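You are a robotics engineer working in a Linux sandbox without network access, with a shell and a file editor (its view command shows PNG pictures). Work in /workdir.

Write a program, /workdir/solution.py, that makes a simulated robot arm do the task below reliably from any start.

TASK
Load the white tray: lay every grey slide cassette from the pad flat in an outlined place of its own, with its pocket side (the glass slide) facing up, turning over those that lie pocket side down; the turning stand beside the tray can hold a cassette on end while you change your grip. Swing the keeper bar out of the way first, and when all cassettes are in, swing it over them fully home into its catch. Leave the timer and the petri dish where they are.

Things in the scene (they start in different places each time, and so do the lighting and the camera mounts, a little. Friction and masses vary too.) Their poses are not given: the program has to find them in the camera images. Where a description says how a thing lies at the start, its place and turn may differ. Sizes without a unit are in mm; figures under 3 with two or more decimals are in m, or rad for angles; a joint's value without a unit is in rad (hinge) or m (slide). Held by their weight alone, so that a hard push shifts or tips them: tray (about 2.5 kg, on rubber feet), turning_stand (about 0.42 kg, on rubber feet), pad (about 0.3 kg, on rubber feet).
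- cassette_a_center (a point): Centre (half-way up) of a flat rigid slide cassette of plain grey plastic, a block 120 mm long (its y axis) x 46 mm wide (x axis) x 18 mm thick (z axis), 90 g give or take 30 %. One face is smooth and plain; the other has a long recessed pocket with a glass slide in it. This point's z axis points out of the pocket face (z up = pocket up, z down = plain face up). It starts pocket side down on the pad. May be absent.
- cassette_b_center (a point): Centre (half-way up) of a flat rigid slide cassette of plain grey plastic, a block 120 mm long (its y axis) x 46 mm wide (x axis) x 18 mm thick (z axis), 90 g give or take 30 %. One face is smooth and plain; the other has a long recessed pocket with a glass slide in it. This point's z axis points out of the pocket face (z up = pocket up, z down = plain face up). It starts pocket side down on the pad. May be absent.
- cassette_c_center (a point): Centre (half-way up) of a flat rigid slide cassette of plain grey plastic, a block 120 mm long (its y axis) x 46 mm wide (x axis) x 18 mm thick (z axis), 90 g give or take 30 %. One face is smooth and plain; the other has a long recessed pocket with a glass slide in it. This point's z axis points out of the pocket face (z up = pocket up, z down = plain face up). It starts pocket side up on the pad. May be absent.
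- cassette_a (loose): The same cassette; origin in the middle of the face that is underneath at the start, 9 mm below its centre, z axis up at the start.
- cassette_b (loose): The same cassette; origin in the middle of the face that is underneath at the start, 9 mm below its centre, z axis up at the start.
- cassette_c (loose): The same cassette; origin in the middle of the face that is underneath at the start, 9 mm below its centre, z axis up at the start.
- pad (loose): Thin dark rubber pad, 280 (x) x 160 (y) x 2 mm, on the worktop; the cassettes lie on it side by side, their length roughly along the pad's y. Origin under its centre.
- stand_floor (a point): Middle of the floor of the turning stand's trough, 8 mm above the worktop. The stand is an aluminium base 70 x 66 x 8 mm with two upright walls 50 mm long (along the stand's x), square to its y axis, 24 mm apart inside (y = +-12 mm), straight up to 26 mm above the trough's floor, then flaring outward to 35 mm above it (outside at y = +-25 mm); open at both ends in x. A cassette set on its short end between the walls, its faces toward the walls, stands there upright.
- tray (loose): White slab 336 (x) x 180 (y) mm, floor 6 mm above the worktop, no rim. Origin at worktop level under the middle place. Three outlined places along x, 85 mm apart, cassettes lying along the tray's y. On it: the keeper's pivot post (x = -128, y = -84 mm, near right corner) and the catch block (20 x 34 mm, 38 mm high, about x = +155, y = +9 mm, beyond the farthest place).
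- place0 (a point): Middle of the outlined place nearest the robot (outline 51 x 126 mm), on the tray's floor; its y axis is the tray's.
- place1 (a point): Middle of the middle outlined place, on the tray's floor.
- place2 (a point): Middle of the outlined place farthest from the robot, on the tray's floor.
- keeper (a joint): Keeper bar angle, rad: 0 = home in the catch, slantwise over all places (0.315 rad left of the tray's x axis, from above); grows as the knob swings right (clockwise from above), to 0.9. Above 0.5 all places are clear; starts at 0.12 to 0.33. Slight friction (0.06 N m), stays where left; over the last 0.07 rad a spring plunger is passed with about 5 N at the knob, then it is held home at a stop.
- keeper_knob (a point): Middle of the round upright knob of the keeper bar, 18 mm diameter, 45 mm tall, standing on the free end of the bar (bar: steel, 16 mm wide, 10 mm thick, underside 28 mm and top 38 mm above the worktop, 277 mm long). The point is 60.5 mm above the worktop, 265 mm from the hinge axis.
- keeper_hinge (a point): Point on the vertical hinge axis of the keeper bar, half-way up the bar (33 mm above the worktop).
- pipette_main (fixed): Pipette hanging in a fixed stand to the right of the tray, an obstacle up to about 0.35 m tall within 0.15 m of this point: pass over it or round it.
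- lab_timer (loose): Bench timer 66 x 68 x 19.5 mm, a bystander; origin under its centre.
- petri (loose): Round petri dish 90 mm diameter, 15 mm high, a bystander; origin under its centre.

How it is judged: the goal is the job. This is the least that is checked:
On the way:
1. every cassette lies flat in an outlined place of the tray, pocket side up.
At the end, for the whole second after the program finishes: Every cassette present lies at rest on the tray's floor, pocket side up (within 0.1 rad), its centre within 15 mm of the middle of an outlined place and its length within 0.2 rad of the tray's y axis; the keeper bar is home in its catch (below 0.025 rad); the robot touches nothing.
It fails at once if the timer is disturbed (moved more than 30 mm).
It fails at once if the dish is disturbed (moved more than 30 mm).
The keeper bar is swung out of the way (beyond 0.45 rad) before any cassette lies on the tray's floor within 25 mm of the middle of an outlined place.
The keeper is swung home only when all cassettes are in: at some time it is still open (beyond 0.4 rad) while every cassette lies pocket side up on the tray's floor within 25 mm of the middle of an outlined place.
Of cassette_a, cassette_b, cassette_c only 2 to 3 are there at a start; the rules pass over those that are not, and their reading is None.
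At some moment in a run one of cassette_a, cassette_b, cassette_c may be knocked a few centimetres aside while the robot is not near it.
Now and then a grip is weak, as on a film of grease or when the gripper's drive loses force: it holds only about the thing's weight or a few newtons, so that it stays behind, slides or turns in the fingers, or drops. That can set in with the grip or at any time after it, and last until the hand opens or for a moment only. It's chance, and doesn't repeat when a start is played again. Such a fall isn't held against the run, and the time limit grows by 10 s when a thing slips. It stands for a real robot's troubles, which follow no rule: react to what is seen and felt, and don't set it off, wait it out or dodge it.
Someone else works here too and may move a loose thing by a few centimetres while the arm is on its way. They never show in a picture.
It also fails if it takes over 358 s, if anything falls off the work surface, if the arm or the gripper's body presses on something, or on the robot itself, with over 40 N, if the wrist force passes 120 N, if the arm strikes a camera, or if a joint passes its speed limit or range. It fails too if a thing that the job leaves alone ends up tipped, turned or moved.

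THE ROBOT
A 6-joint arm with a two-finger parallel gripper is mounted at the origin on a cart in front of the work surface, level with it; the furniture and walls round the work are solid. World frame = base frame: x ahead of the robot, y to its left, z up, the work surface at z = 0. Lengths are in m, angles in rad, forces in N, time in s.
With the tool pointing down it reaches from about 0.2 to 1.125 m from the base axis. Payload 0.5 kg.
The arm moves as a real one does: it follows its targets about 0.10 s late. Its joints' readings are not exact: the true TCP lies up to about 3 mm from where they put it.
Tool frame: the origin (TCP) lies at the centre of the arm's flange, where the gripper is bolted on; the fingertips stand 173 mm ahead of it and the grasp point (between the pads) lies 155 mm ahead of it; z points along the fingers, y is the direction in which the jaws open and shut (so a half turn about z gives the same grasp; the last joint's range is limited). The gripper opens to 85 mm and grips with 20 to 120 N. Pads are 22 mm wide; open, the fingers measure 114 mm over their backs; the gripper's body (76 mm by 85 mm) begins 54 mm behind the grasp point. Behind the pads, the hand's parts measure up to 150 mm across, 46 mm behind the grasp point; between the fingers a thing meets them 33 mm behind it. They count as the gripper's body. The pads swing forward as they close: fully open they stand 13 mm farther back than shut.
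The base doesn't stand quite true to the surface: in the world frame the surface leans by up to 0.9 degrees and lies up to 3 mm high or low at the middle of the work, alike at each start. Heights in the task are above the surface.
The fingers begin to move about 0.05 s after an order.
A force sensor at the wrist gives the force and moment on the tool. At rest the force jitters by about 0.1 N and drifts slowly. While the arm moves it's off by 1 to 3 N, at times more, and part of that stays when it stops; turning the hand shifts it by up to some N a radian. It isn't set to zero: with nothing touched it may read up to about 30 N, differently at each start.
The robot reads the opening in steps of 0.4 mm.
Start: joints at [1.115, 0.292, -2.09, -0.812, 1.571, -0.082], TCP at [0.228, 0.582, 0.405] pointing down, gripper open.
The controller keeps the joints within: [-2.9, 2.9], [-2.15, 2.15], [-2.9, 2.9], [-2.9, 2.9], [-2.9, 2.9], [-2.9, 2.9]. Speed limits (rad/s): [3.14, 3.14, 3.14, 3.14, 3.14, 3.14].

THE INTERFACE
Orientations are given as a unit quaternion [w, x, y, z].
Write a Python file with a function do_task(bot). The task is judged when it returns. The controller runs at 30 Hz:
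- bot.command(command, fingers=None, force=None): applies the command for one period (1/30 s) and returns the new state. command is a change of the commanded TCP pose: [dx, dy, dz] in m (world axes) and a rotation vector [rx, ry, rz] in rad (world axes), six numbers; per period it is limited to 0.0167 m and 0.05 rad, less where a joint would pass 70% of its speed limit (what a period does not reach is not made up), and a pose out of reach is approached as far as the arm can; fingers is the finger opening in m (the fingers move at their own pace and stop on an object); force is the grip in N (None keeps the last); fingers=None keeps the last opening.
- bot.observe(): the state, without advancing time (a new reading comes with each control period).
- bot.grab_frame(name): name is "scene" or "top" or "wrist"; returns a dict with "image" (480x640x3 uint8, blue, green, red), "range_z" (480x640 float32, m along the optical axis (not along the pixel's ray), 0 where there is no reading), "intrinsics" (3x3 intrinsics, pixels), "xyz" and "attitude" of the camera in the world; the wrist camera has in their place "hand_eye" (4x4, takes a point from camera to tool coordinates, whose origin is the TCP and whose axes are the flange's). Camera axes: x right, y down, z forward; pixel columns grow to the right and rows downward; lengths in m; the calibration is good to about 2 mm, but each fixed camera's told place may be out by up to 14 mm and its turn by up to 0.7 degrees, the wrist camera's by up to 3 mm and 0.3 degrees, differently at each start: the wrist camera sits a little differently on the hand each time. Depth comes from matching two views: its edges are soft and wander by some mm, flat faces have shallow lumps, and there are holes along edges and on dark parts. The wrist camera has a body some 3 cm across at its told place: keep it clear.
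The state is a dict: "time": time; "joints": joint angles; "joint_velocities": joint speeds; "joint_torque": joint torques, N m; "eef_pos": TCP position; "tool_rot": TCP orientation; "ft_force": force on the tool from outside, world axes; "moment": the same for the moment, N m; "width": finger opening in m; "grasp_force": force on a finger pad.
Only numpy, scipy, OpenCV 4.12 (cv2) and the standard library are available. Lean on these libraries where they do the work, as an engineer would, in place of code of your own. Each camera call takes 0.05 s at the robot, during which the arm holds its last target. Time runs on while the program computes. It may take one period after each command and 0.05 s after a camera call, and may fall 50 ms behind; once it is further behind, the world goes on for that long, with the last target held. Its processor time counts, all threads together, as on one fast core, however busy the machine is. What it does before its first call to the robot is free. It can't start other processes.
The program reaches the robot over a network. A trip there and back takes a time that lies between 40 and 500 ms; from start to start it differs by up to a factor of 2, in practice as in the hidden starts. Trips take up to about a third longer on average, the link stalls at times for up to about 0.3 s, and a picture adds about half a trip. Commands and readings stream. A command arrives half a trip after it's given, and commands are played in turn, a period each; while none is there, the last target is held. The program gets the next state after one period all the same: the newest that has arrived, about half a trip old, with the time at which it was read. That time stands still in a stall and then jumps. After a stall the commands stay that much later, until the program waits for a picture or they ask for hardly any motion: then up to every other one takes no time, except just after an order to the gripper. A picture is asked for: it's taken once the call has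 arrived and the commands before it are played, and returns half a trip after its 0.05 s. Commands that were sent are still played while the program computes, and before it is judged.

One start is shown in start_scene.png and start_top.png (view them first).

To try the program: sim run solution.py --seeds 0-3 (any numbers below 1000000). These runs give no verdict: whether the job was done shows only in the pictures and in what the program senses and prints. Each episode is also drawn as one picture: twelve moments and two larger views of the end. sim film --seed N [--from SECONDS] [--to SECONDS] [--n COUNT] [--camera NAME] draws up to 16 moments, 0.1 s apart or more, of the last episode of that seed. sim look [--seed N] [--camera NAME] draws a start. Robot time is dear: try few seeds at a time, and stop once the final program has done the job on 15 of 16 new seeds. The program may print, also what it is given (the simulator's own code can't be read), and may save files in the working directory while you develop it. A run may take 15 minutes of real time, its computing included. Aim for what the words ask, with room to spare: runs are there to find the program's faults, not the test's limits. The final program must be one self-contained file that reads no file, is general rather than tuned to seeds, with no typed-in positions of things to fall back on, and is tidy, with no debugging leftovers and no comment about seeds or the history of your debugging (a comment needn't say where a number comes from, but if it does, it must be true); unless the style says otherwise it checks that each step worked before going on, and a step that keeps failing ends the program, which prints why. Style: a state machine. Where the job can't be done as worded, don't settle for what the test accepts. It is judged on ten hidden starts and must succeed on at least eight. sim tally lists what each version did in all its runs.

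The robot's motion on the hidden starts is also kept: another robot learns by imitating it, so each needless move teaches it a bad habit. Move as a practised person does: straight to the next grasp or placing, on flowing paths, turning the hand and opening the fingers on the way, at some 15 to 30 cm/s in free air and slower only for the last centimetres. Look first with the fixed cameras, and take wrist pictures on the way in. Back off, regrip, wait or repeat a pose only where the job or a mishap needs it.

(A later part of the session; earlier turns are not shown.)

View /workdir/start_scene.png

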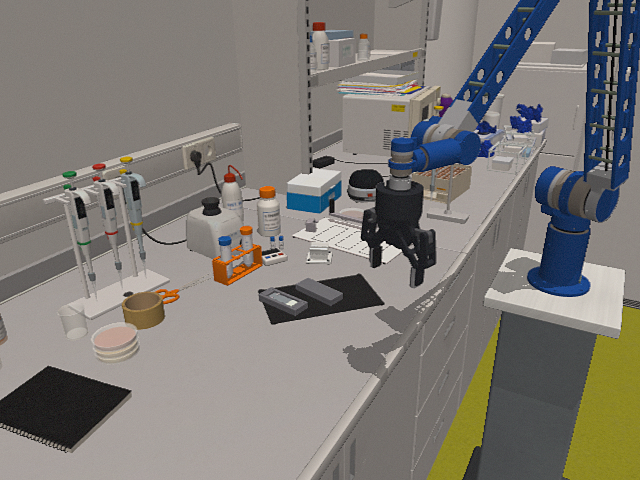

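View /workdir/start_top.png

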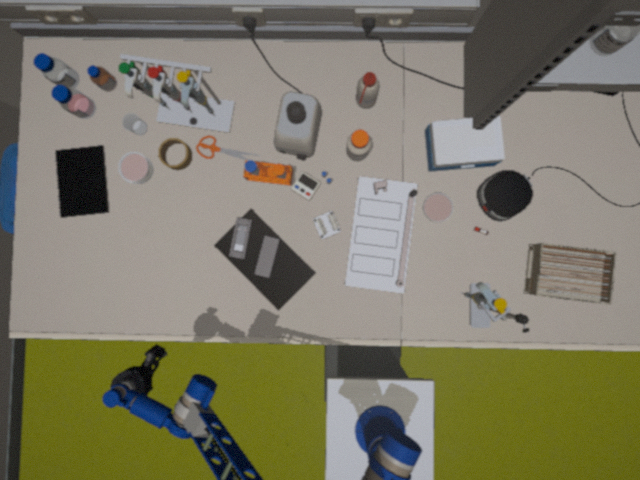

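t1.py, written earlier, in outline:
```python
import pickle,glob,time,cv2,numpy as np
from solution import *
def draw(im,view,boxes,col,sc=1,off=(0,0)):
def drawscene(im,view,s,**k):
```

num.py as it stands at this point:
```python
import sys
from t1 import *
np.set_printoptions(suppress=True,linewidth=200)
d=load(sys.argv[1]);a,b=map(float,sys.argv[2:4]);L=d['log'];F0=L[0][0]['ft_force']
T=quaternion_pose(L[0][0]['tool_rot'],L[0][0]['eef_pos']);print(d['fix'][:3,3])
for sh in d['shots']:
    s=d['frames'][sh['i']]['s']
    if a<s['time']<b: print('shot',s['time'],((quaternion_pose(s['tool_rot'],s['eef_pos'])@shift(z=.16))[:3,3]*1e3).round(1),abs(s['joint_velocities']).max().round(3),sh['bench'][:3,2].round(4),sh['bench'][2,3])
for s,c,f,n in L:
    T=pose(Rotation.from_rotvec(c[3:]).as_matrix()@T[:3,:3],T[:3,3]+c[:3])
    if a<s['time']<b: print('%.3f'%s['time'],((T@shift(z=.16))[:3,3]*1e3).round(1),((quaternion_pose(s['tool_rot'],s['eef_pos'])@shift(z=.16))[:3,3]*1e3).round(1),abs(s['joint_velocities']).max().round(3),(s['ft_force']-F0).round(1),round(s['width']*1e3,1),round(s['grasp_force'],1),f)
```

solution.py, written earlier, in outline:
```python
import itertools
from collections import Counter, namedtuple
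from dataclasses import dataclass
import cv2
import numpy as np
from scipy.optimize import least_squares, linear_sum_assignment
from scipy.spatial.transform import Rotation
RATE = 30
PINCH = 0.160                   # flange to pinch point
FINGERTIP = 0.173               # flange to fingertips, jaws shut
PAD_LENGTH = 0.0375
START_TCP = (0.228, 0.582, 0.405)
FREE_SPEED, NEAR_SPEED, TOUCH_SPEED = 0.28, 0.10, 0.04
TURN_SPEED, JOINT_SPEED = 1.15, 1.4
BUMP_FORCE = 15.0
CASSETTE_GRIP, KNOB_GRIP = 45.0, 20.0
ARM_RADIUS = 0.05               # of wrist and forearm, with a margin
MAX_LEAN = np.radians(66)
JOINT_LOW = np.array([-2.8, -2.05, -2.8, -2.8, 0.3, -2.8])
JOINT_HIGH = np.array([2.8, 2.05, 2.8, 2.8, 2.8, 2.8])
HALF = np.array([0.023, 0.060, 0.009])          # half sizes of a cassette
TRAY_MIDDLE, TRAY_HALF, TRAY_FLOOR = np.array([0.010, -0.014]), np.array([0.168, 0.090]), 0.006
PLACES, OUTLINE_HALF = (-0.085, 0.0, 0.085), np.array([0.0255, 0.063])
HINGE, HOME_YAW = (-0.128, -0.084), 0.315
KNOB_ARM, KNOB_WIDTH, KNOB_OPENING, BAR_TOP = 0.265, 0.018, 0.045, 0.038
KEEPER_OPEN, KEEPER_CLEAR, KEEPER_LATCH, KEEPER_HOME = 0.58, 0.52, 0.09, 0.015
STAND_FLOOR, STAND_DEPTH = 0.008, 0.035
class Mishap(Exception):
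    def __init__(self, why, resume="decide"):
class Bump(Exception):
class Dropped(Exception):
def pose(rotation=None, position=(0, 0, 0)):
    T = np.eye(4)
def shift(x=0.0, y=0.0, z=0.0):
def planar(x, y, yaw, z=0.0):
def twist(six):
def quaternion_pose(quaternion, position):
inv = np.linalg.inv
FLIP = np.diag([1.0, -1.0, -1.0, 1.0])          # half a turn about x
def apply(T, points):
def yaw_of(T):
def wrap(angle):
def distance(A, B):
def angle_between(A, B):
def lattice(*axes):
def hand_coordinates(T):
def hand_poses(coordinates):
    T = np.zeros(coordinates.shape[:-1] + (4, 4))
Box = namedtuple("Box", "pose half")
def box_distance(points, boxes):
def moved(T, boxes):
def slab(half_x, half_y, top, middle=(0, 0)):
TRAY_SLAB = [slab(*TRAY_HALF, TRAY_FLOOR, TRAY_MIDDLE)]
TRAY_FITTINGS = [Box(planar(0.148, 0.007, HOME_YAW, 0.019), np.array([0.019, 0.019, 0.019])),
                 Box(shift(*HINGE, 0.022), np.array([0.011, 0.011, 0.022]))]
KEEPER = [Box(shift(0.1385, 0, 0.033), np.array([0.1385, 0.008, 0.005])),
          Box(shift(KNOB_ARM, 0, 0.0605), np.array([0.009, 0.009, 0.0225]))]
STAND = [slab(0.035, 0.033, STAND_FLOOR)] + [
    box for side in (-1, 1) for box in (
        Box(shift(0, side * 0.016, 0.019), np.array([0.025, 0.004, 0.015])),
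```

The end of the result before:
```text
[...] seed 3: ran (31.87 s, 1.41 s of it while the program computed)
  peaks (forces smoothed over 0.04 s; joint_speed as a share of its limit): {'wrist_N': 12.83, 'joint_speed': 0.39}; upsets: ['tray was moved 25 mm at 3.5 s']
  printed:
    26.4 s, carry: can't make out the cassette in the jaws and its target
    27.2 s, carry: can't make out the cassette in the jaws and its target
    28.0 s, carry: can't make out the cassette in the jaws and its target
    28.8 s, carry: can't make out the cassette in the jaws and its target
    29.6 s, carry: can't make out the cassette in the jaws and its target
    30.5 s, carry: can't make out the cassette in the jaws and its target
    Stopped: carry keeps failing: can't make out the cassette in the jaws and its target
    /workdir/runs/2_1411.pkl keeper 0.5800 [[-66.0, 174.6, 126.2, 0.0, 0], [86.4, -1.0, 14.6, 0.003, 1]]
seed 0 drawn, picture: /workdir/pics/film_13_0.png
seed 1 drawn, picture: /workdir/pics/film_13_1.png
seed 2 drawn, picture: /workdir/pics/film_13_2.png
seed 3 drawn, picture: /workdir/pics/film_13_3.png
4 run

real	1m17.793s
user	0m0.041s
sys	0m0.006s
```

```bash
cd /workdir; python3 show.py runs/4_* 0 6; cp /tmp/a.png /tmp/c.png;python3 show.py runs/2_* 0 6; cp /tmp/a.png /tmp/d.png; python3 show.py runs/3_*
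```

View /tmp/c.png

View /tmp/a.png

View /tmp/b.png

```text
0.0 survey 
0.0 open_keeper 
7.3 reach [379.8 340.2  16.1] [8. 0. 0.] open 0.068 tray
10.8 grasp [382.7 336.   16.3] [ 2. -0.  0.] open 0.068 tray
12.5 carry 
15.2 set_down [527.6  59.7  19.6] [-91.  -0.  -0.] open 0.068 tray
16.3 reach [398.1 421.8  20.9] [  5. -35.   0.] open 0.068 stand
19.5 grasp [398.  421.7  20.7] [  5. -35.   0.] open 0.068 stand
21.0 carry 
24.6 set_down [464.  251.6  96.5] [127.  55.  -1.] open 0.068 stand
25.9 reach [465.4 253.3  96. ] [127.  55.   0.] open 0.068 stand
27.5 grasp [461.5 251.6  95. ] [127.  55.  -0.] open 0.068 stand
28.9 carry 
30.4 PRINT 30.4 s, carry: can't make out the cassette in the jaws and its target
30.4 carry 
31.2 PRINT 31.2 s, carry: can't make out the cassette in the jaws and its target
31.2 carry 
32.1 PRINT 32.1 s, carry: can't make out the cassette in the jaws and its target
32.1 carry 
33.0 PRINT 33.0 s, carry: can't make out the cassette in the jaws and its target
33.0 carry 
33.9 PRINT 33.9 s, carry: can't make out the cassette in the jaws and its target
33.9 carry 
34.8 PRINT 34.8 s, carry: can't make out the cassette in the jaws and its target
34.8 PRINT Stopped: carry keeps failing: can't make out the cassette in the jaws and its target
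34.8 PRINT /workdir/runs/4_1414.pkl keeper 0.5800 [[-59.6, 443.1, 11.3, -1.0, -1], [-69.6, 200.6, 117.7, -0.004, 0], [-0.0, -6.4, 14.2, -0.004, 1]]
0.0 survey 
0.0 open_keeper 
7.4 reach [435.3 398.8  16.1] [-8.  0.  0.] open 0.06 tray
10.8 grasp [453.9 374.3  16.3] [-3. -0.  0.] open 0.068 tray
12.5 carry 
15.2 set_down [607.6  55.   19.9] [-87.  -0.   0.] open 0.06 tray
16.5 reach [398.9 305.5  20.6] [181. -35.  -0.] open 0.068 stand
22.0 grasp [398.3 304.8  20.7] [181. -35.   0.] open 0.068 stand
23.4 carry 
26.4 PRINT 26.4 s, carry: can't make out the cassette in the jaws and its target
26.4 carry 
27.2 PRINT 27.2 s, carry: can't make out the cassette in the jaws and its target
27.2 carry 
28.0 PRINT 28.0 s, carry: can't make out the cassette in the jaws and its target
28.0 carry 
28.8 PRINT 28.8 s, carry: can't make out the cassette in the jaws and its target
28.8 carry 
29.6 PRINT 29.6 s, carry: can't make out the cassette in the jaws and its target
29.6 carry 
30.5 PRINT 30.5 s, carry: can't make out the cassette in the jaws and its target
30.5 PRINT Stopped: carry keeps failing: can't make out the cassette in the jaws and its target
30.5 PRINT /workdir/runs/2_1411.pkl keeper 0.5800 [[-66.0, 174.6, 126.2, 0.0, 0], [86.4, -1.0, 14.6, 0.003, 1]]
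0.0 survey 
0.0 open_keeper 
7.8 reach [550.2 461.8  16.1] [8. 0. 0.] open 0.068 tray
12.0 grasp [534.9 468.3  16.2] [ 2. -0. -0.] open 0.068 tray
13.5 carry 
16.8 set_down [677.7 -68.2  20.1] [-97.  -0.  -0.] open 0.06 tray
18.2 reach [459.2 373.5  21. ] [  3. -35.   0.] open 0.055 stand
21.5 grasp [460.1 374.   20.8] [  3. -35.  -0.] open 0.055 stand
23.0 carry 
26.4 set_down [506.5 201.9  97.1] [115.  55.   0.] open 0.068 stand
27.7 reach [6.864e+02 4.000e-01 2.320e+01] [83. 30. -0.] open 0.068 tray
31.0 reach [513.4 185.   96. ] [114. -55.   0.] open 0.068 tray
33.5 grasp [514.4 185.7  96.1] [115. -55.  -1.] open 0.068 tray
35.0 carry 
38.0 set_down [602.1  -4.4  25.5] [84. 35. -0.] open 0.068 tray
39.3 reach [408.4 300.7  20.7] [  5. -35.   0.] open 0.068 stand
42.5 grasp [409.7 300.7  20.7] [  6. -35.  -0.] open 0.068 stand
44.1 carry 
47.5 set_down [506.8 202.7  97.1] [114.  55.  -0.] open 0.068 stand
48.9 PRINT 48.9 s, set_down: the cassette bumped on the way down
48.9 carry 
49.9 set_down [507.1 202.8  97.5] [114.  55.  -1.] open 0.068 stand
51.3 PRINT 51.3 s, set_down: the cassette bumped on the way down
51.3 carry 
52.3 set_down [505.9 202.6  95.1] [113.  55.  -2.] open 0.068 stand
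53.7 PRINT 53.7 s, set_down: the cassette bumped on the way down
53.7 carry 
54.6 set_down [507.7 203.1  93. ] [115.  55.   1.] open 0.068 stand
55.9 reach [514.2 185.2  96. ] [114. -45.   0.] open 0.068 tray
59.0 grasp [520.1 187.3  96.1] [114. -55.  -0.] open 0.068 tray
60.6 carry 
63.5 set_down [517.3   4.6  26.2] [83. 35. -0.] open 0.068 tray
64.8 reach [653.8  36.   24.8] [85. 45.  0.] open 0.068 tray
66.9 grasp [651.7  35.7  25.1] [84. 45. -1.] open 0.068 tray
68.4 carry 
70.0 set_down [685.1   2.   25.5] [82. 45. -0.] open 0.068 tray
71.4 inspect 
74.5 close_keeper 
81.5 PRINT Done after 81.5 s: 3 cassettes in, keeper home.
81.5 PRINT /workdir/runs/3_1413.pkl keeper 0.0053 [[83.7, -0.7, 15.1, 0.001, 1], [-81.6, 0.2, 15.1, 0.005, 1], [0.5, -1.2, 15.0, 0.035, 1]]
```

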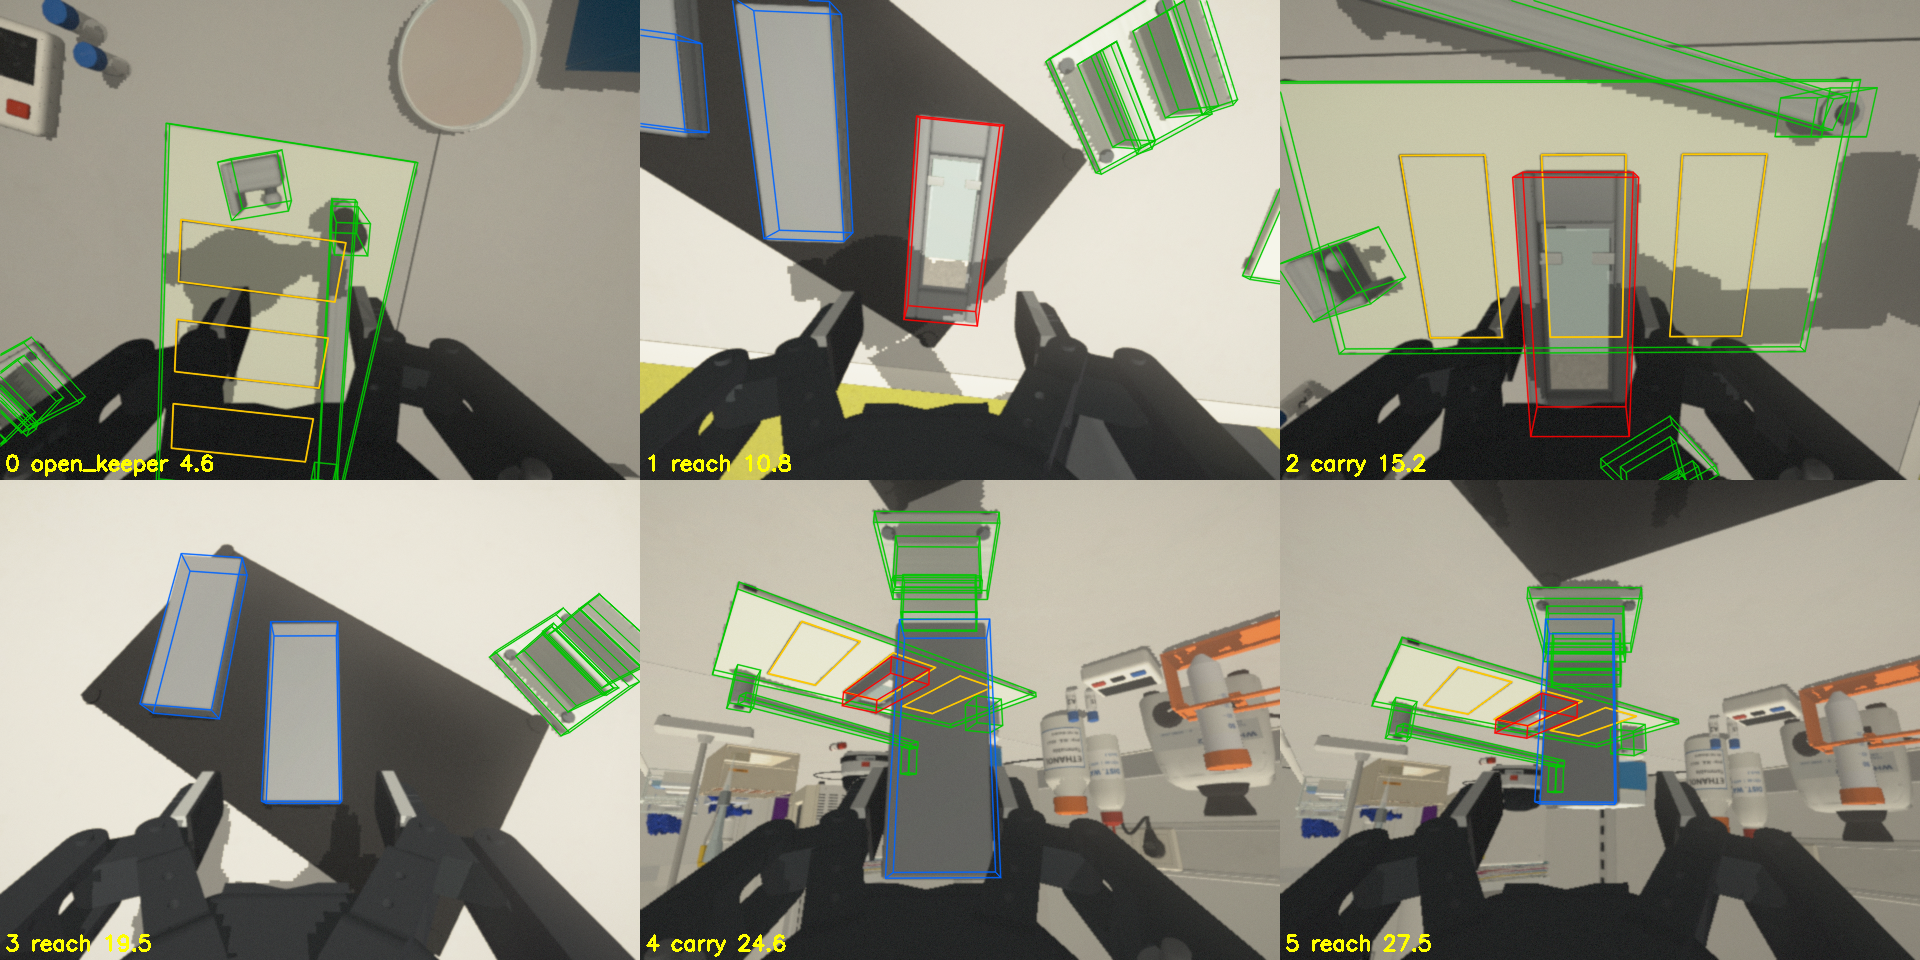

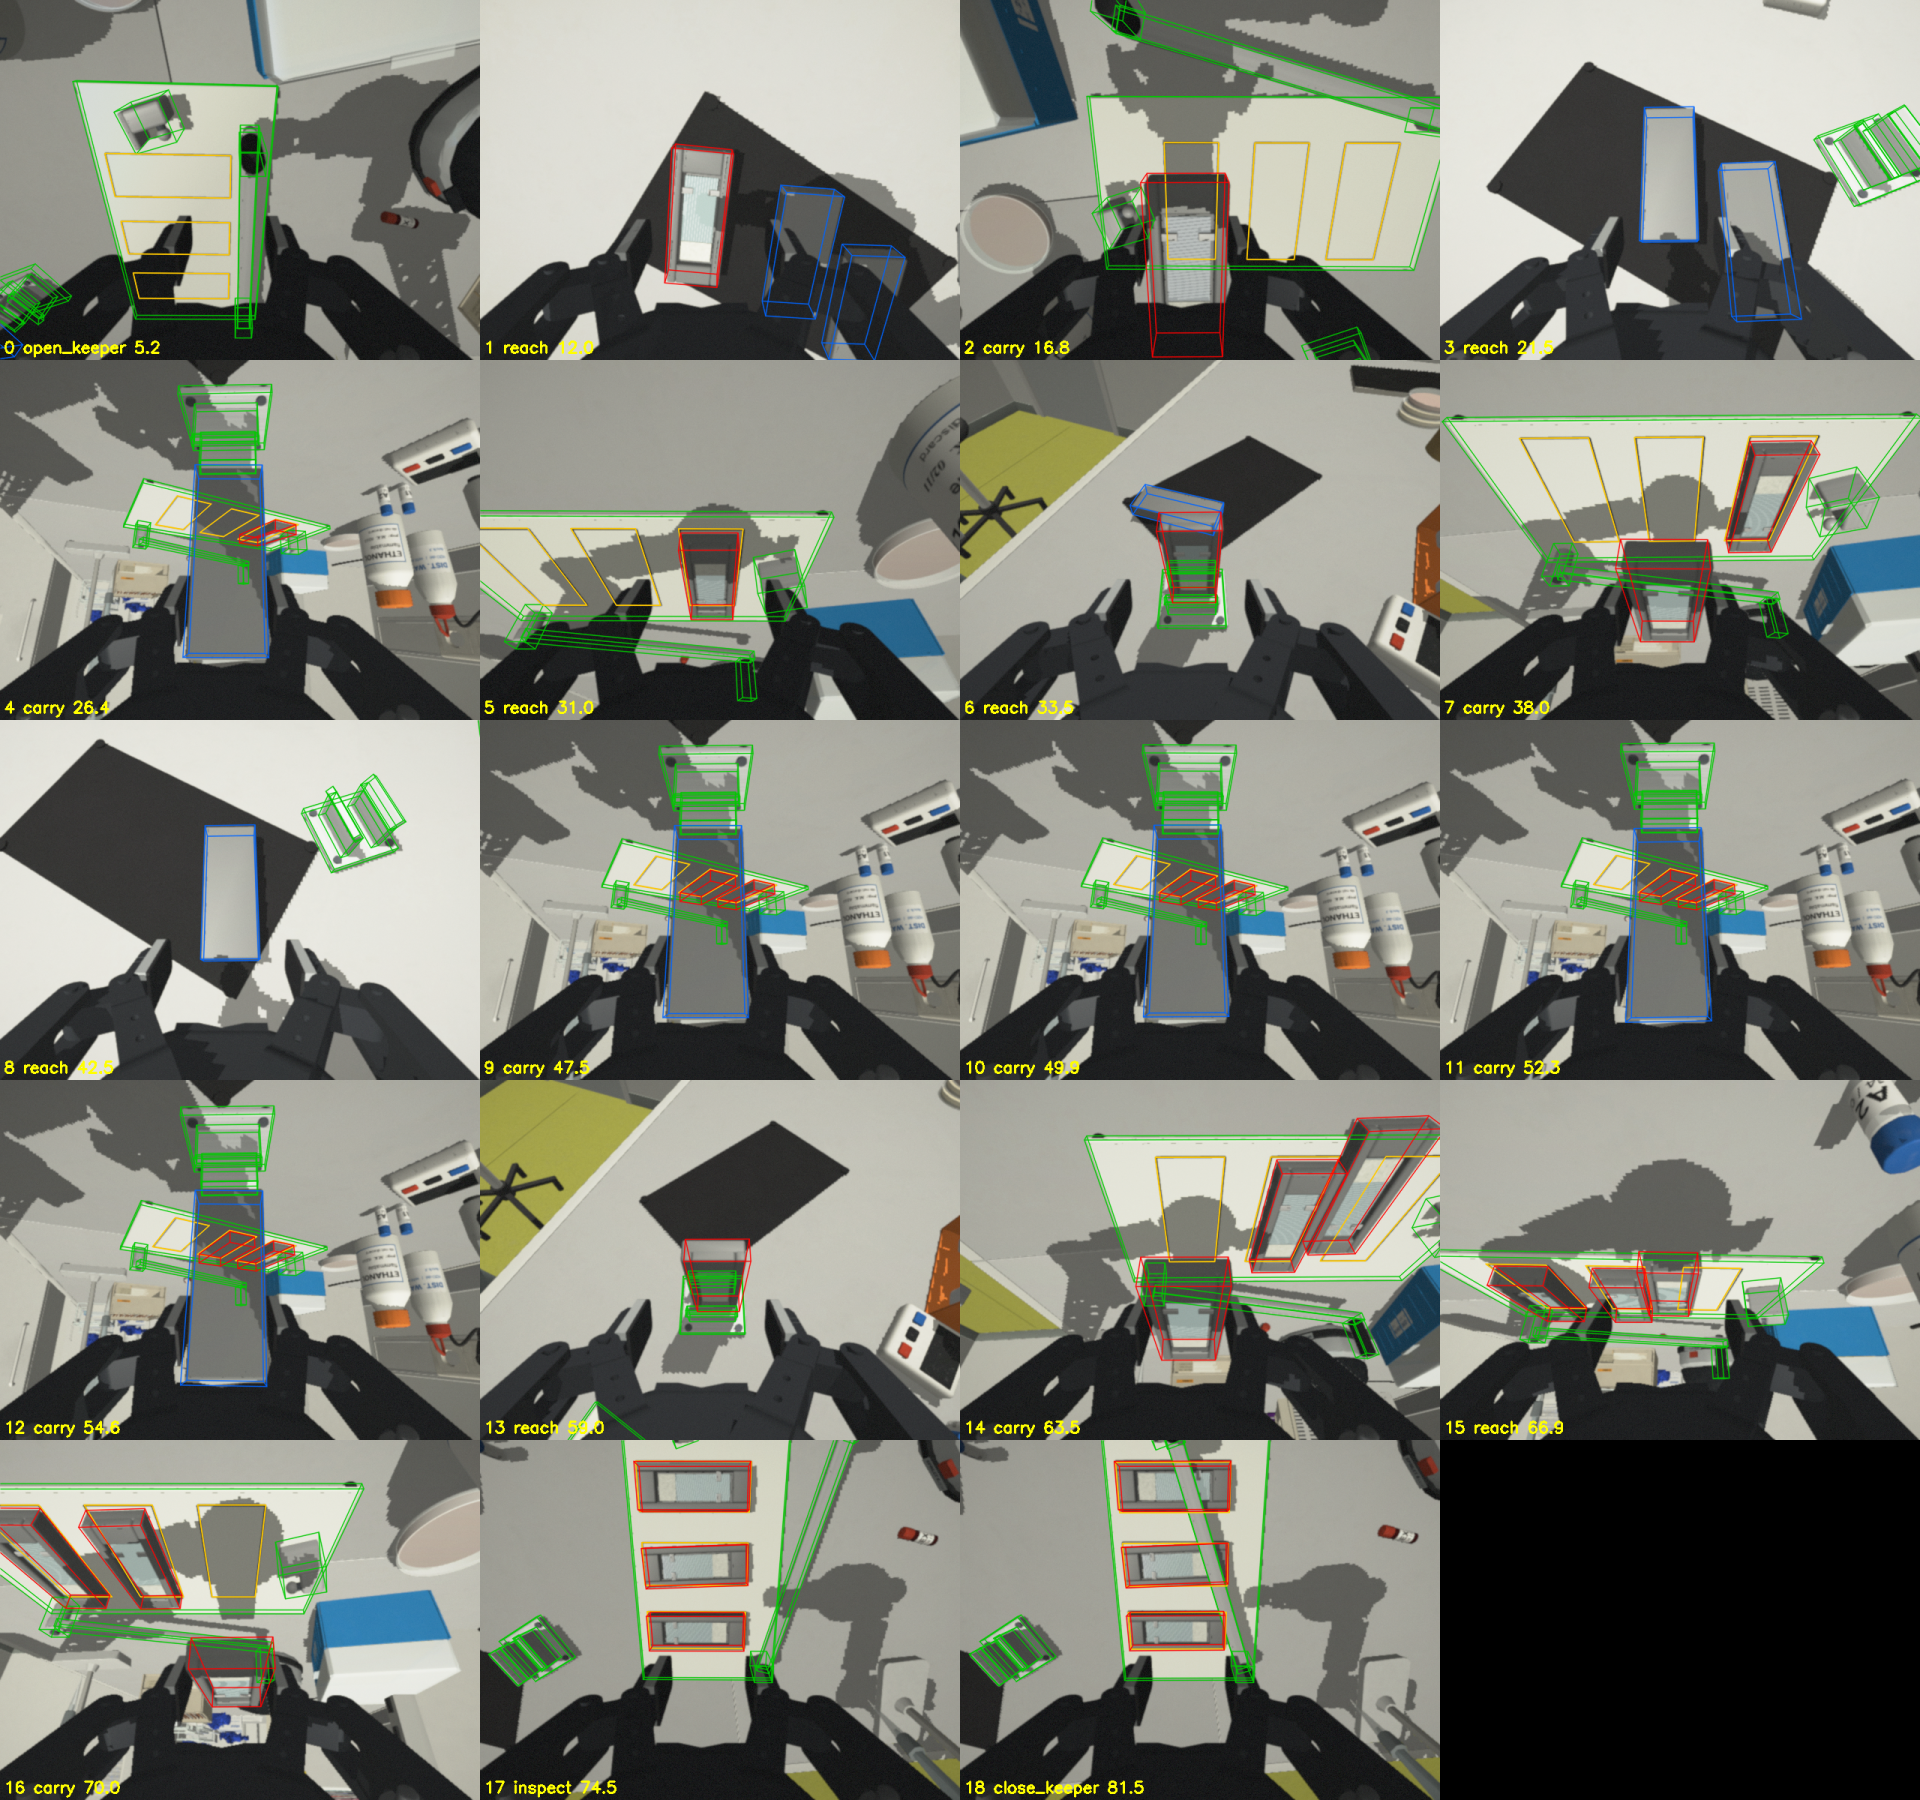

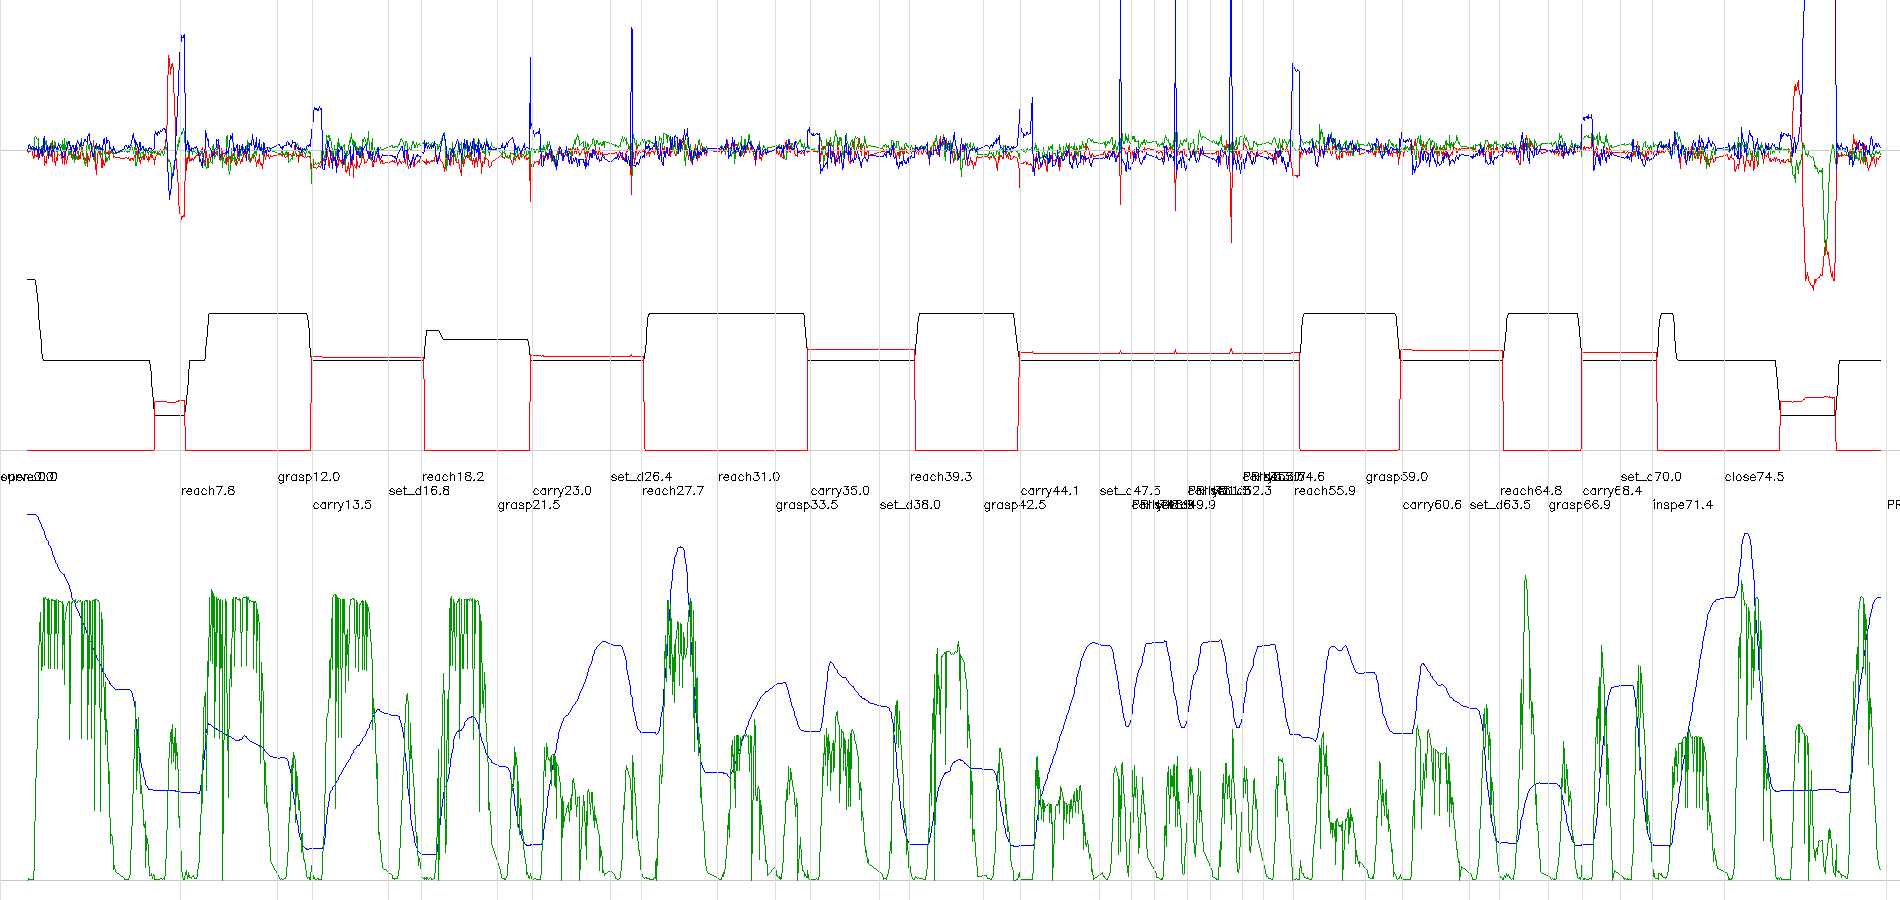

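```bash
cd /workdir; cat >> t1.py <<'E'
def replay(d,k,which='before'):
    sh=d['shots'][k];f=d['frames'][sh['i']]
    s=Scene([x for x in d['frames'] if x['name']=='top'][0],hand_poses([.228,.582,.245,1.197,0,0]));a=sh[which];s.registered=k>0
    s.tray,s.keeper,s.stand=a['tray'],a['keeper'],a['stand'];s.cassettes=[Cassette(*c) for c in a['cassettes']]
    class Bot:
        def observe(b): return f['s']
        def command(b,*a): return f['s']
        def grab_frame(b,n): return f
    arm=Arm(Bot());arm.camera_fix=d['fix'];arm.bench=sh['bench'];v=arm.look(s);return s,v,arm
E
cat > t5.py <<'E'
from t1 import *
import solution
np.set_printoptions(suppress=True,precision=4,linewidth=200)
d=load(glob.glob('runs/4_*')[0]);s,v,arm=replay(d,5,'after');c=[c for c in s.cassettes if s.in_stand(c)][0]
for g in GRASPS:
    h=c.pose@g.hand
    if g.width>.04 and g.hand[2,3]>0 and -h[2,2]>.45 and abs(g.hand[1,3])<.03:
        print(np.degrees(hand_coordinates(h)[3:]).round(),solve_arm(h[None])[0],reachable(h[None]),room_to_grip(s,c,c.pose,g),[(round(float(room_to_put(s,c,g,t)[0]),3),bool(reachable((t.pose@g.hand)[None])[0])) for t in targets_for(s,c,g)])
        print('    armz',solve_arm(h[None])[1][0,:5,2],s.clutter.distance(solve_arm(h[None])[1][0]))
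for r,k in (('4',6),('2',4)):
    d=load(glob.glob('runs/%s_*'%r)[0]);s,v,arm=replay(d,k)
    pts=v.points[v.valid&(v.points[...,2]<.048)];print(HeightMap(pts,s.stand[:2,3],.125,.0025).find(STAND,yaw_of(s.stand)+np.arange(-6,7)*.09,.035,.004),s.stand[:2,3],s.update_stand(v))
E
python3 t5.py; python3 num.py runs/3_* 47.9 49.0;  python3 show.py runs/2_* 3 6 >/dev/null
```

View /tmp/a.png

```text
[-52.  55.   0.] [[ 0.0986  0.5387 -2.2074 -0.5287  2.3401  0.7425]] [ True] (np.float64(0.010999999999999982), np.float64(0.068)) [(0.011, True), (0.008, True), (-inf, True), (-inf, True), (-0.001, True), (-0.008, True), (0.011, True), (0.011, True)]
    armz [0.2085 0.2527 0.2969 0.2969 0.2969] [0.2366 0.2782 0.2624 0.2312 0.2039 0.216  0.2224 0.2277 0.2421 0.2606 0.275  0.2955 0.3194]
[-52.  45.   0.] [[ 0.1312  0.5107 -2.2595 -0.7356  2.2301  0.8837]] [ True] (np.float64(0.010999999999999961), np.float64(0.068)) [(0.011, True), (-0.013, True), (-inf, True), (-inf, True), (-0.001, True), (-0.029, True), (0.011, True), (0.011, True)]
    armz [0.235  0.2678 0.3006 0.3006 0.3006] [0.2579 0.2902 0.2744 0.2416 0.2128 0.2336 0.2395 0.2451 0.2589 0.2738 0.292  0.3089 0.333 ]
[128. -55.  -0.] [[ 0.0986  0.5387 -2.2074 -0.5287  2.3401 -2.3991]] [ True] (np.float64(0.010999999999999982), np.float64(0.068)) [(0.011, True), (0.008, True), (-inf, True), (-inf, True), (-0.001, True), (-0.008, True), (0.011, True), (0.011, True)]
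    armz [0.2085 0.2527 0.2969 0.2969 0.2969] [0.2366 0.2782 0.2624 0.2312 0.2039 0.216  0.2224 0.2277 0.2421 0.2606 0.275  0.2955 0.3194]
[128. -45.  -0.] [[ 0.1312  0.5107 -2.2595 -0.7356  2.2301 -2.2579]] [ True] (np.float64(0.010999999999999961), np.float64(0.068)) [(0.002, True), (-0.013, True), (-inf, True), (-inf, True), (-0.001, True), (-0.029, True), (0.011, True), (0.011, True)]
    armz [0.235  0.2678 0.3006 0.3006 0.3006] [0.2579 0.2902 0.2744 0.2416 0.2128 0.2336 0.2395 0.2451 0.2589 0.2738 0.292  0.3089 0.333 ]
(0.3994920253753662, array([[ 0.797 , -0.6039,  0.    ,  0.4686],
       [ 0.6039,  0.797 ,  0.    ,  0.2483],
       [ 0.    ,  0.    ,  1.    ,  0.    ],
       [ 0.    ,  0.    ,  0.    ,  1.    ]])) [0.4711 0.2458] False
(0.2146381139755249, array([[ 0.9464, -0.323 ,  0.    ,  0.463 ],
       [ 0.323 ,  0.9464,  0.    ,  0.196 ],
       [ 0.    ,  0.    ,  1.    ,  0.    ],
       [ 0.    ,  0.    ,  0.    ,  1.    ]])) [0.4505 0.226 ] False
[ 0.00130553 -0.00053815 -0.00018165]
47.917 [506.5 206.  144.6] [501.5 220.3 156.3] 0.068 [-0.1  0.9 -0.5] 44.9 48.4 None
47.950 [507.3 203.8 141.5] [501.6 220.3 156.1] 0.138 [-0.3  0.7 -1. ] 44.9 48.4 None
47.975 [507.8 202.2 138.3] [501.7 220.3 155.9] 0.204 [-0.   0.9 -0.6] 44.9 48.4 None
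48.008 [508.2 201.2 135.1] [501.9 220.  155.2] 0.302 [-0.5  1.2 -0.5] 44.9 48.4 None
48.050 [508.4 200.7 131.8] [502.6 218.4 153.9] 0.414 [-0.2  1.3 -0.1] 44.9 48.4 None
48.075 [508.4 200.6 128.5] [503.2 217.1 152.7] 0.467 [ 0.2  0.8 -0.7] 44.9 48.4 None
48.100 [508.4 200.6 125.1] [503.8 215.5 151.3] 0.501 [ 0.2  0.3 -0.1] 44.9 48.4 None
48.133 [508.3 200.6 121.8] [504.6 213.2 148.9] 0.519 [-0.2  0.1 -0.3] 44.9 48.4 None
48.167 [508.3 200.7 118.5] [505.4 210.8 146.2] 0.508 [-0.2  0.2 -0.3] 44.9 48.4 None
48.208 [508.3 200.7 115.3] [506.1 208.3 142.3] 0.454 [-0.6  0.9 -1.2] 44.9 48.4 None
48.250 [508.2 200.7 112.3] [506.6 206.3 138.1] 0.382 [-0.8 -0.3 -1.1] 44.9 48.4 None
48.283 [508.2 200.8 109.5] [506.8 205.4 134.7] 0.337 [-0.5 -0.1 -0.5] 44.9 48.4 None
48.317 [508.2 200.8 106.9] [507.  204.8 131.3] 0.295 [-0.5  0.7 -0.7] 44.9 48.4 None
48.325 [508.1 200.8 104.7] [506.9 204.7 130.5] 0.286 [-0.2  0.4 -0.3] 44.9 48.4 None
48.383 [508.1 200.8 102.8] [507.1 204.3 124.6] 0.264 [-0.2  0.8 -0.2] 44.9 48.4 None
48.417 [508.1 200.9 101.2] [507.8 203.8 122.4] 0.344 [-5.  -0.2 14.4] 44.9 49.5 None
48.433 [508.1 200.9 101.2] [508.7 203.7 122.1] 0.34 [-5.5  0.  19.6] 44.9 49.7 None
48.467 [508.1 200.8 102.8] [508.5 204.1 118.3] 0.215 [ 0.4  2.3 -1.3] 44.9 48.4 None
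48.508 [508.1 200.8 104.7] [507.6 203.7 113.5] 0.213 [ 0.1  1.1 -0.9] 44.9 48.4 None
48.550 [508.2 200.8 106.9] [507.5 203.3 109.7] 0.192 [ 0.1  0.7 -1.2] 44.9 48.4 None
48.583 [508.2 200.8 109.5] [507.5 203.1 107.1] 0.171 [ 0.1  0.7 -1.3] 44.9 48.4 None
48.617 [508.2 200.7 112.3] [507.6 202.9 104.8] 0.139 [-0.3  1.2 -1.7] 44.9 48.4 None
48.650 [508.3 200.7 115.3] [507.5 202.6 103. ] 0.085 [-0.4  1.6 -2. ] 44.9 48.4 None
48.675 [508.3 200.7 118.5] [507.5 202.4 102.3] 0.023 [-0.4  1.2 -2.2] 44.9 48.4 None
48.708 [508.3 200.6 121.8] [507.5 202.1 102.3] 0.013 [-0.5  0.8 -0.3] 44.9 48.4 None
48.742 [508.4 200.6 125.1] [507.6 202.  102.3] 0.026 [-0.1  1.5 -1.9] 44.9 48.4 None
48.750 [508.4 200.6 128.5] [507.6 201.8 102.3] 0.061 [ 0.1  1.1 -1.6] 44.9 48.4 None
48.800 [508.4 200.7 131.8] [507.3 201.3 103.5] 0.186 [ 0.4  0.8 -1.9] 44.9 48.4 None
48.833 [508.2 201.2 135.1] [507.  200.9 105.3] 0.208 [-0.8  0.7 -2. ] 44.9 48.4 None
48.875 [507.8 202.2 138.3] [506.9 200.6 108.6] 0.22 [-0.4  0.6 -1.5] 44.9 48.4 None
48.917 [507.8 202.3 138.4] [506.9 200.4 112.8] 0.25 [-0.1  1.3 -1.3] 44.9 48.4 None
48.950 [507.7 202.5 138.7] [506.9 200.2 116.5] 0.265 [-0.5  1.3 -1.3] 44.9 48.4 None
48.967 [507.4 203.1 139.4] [506.9 200.2 118.4] 0.268 [-0.5  1.3 -1.2] 44.9 48.4 None
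```

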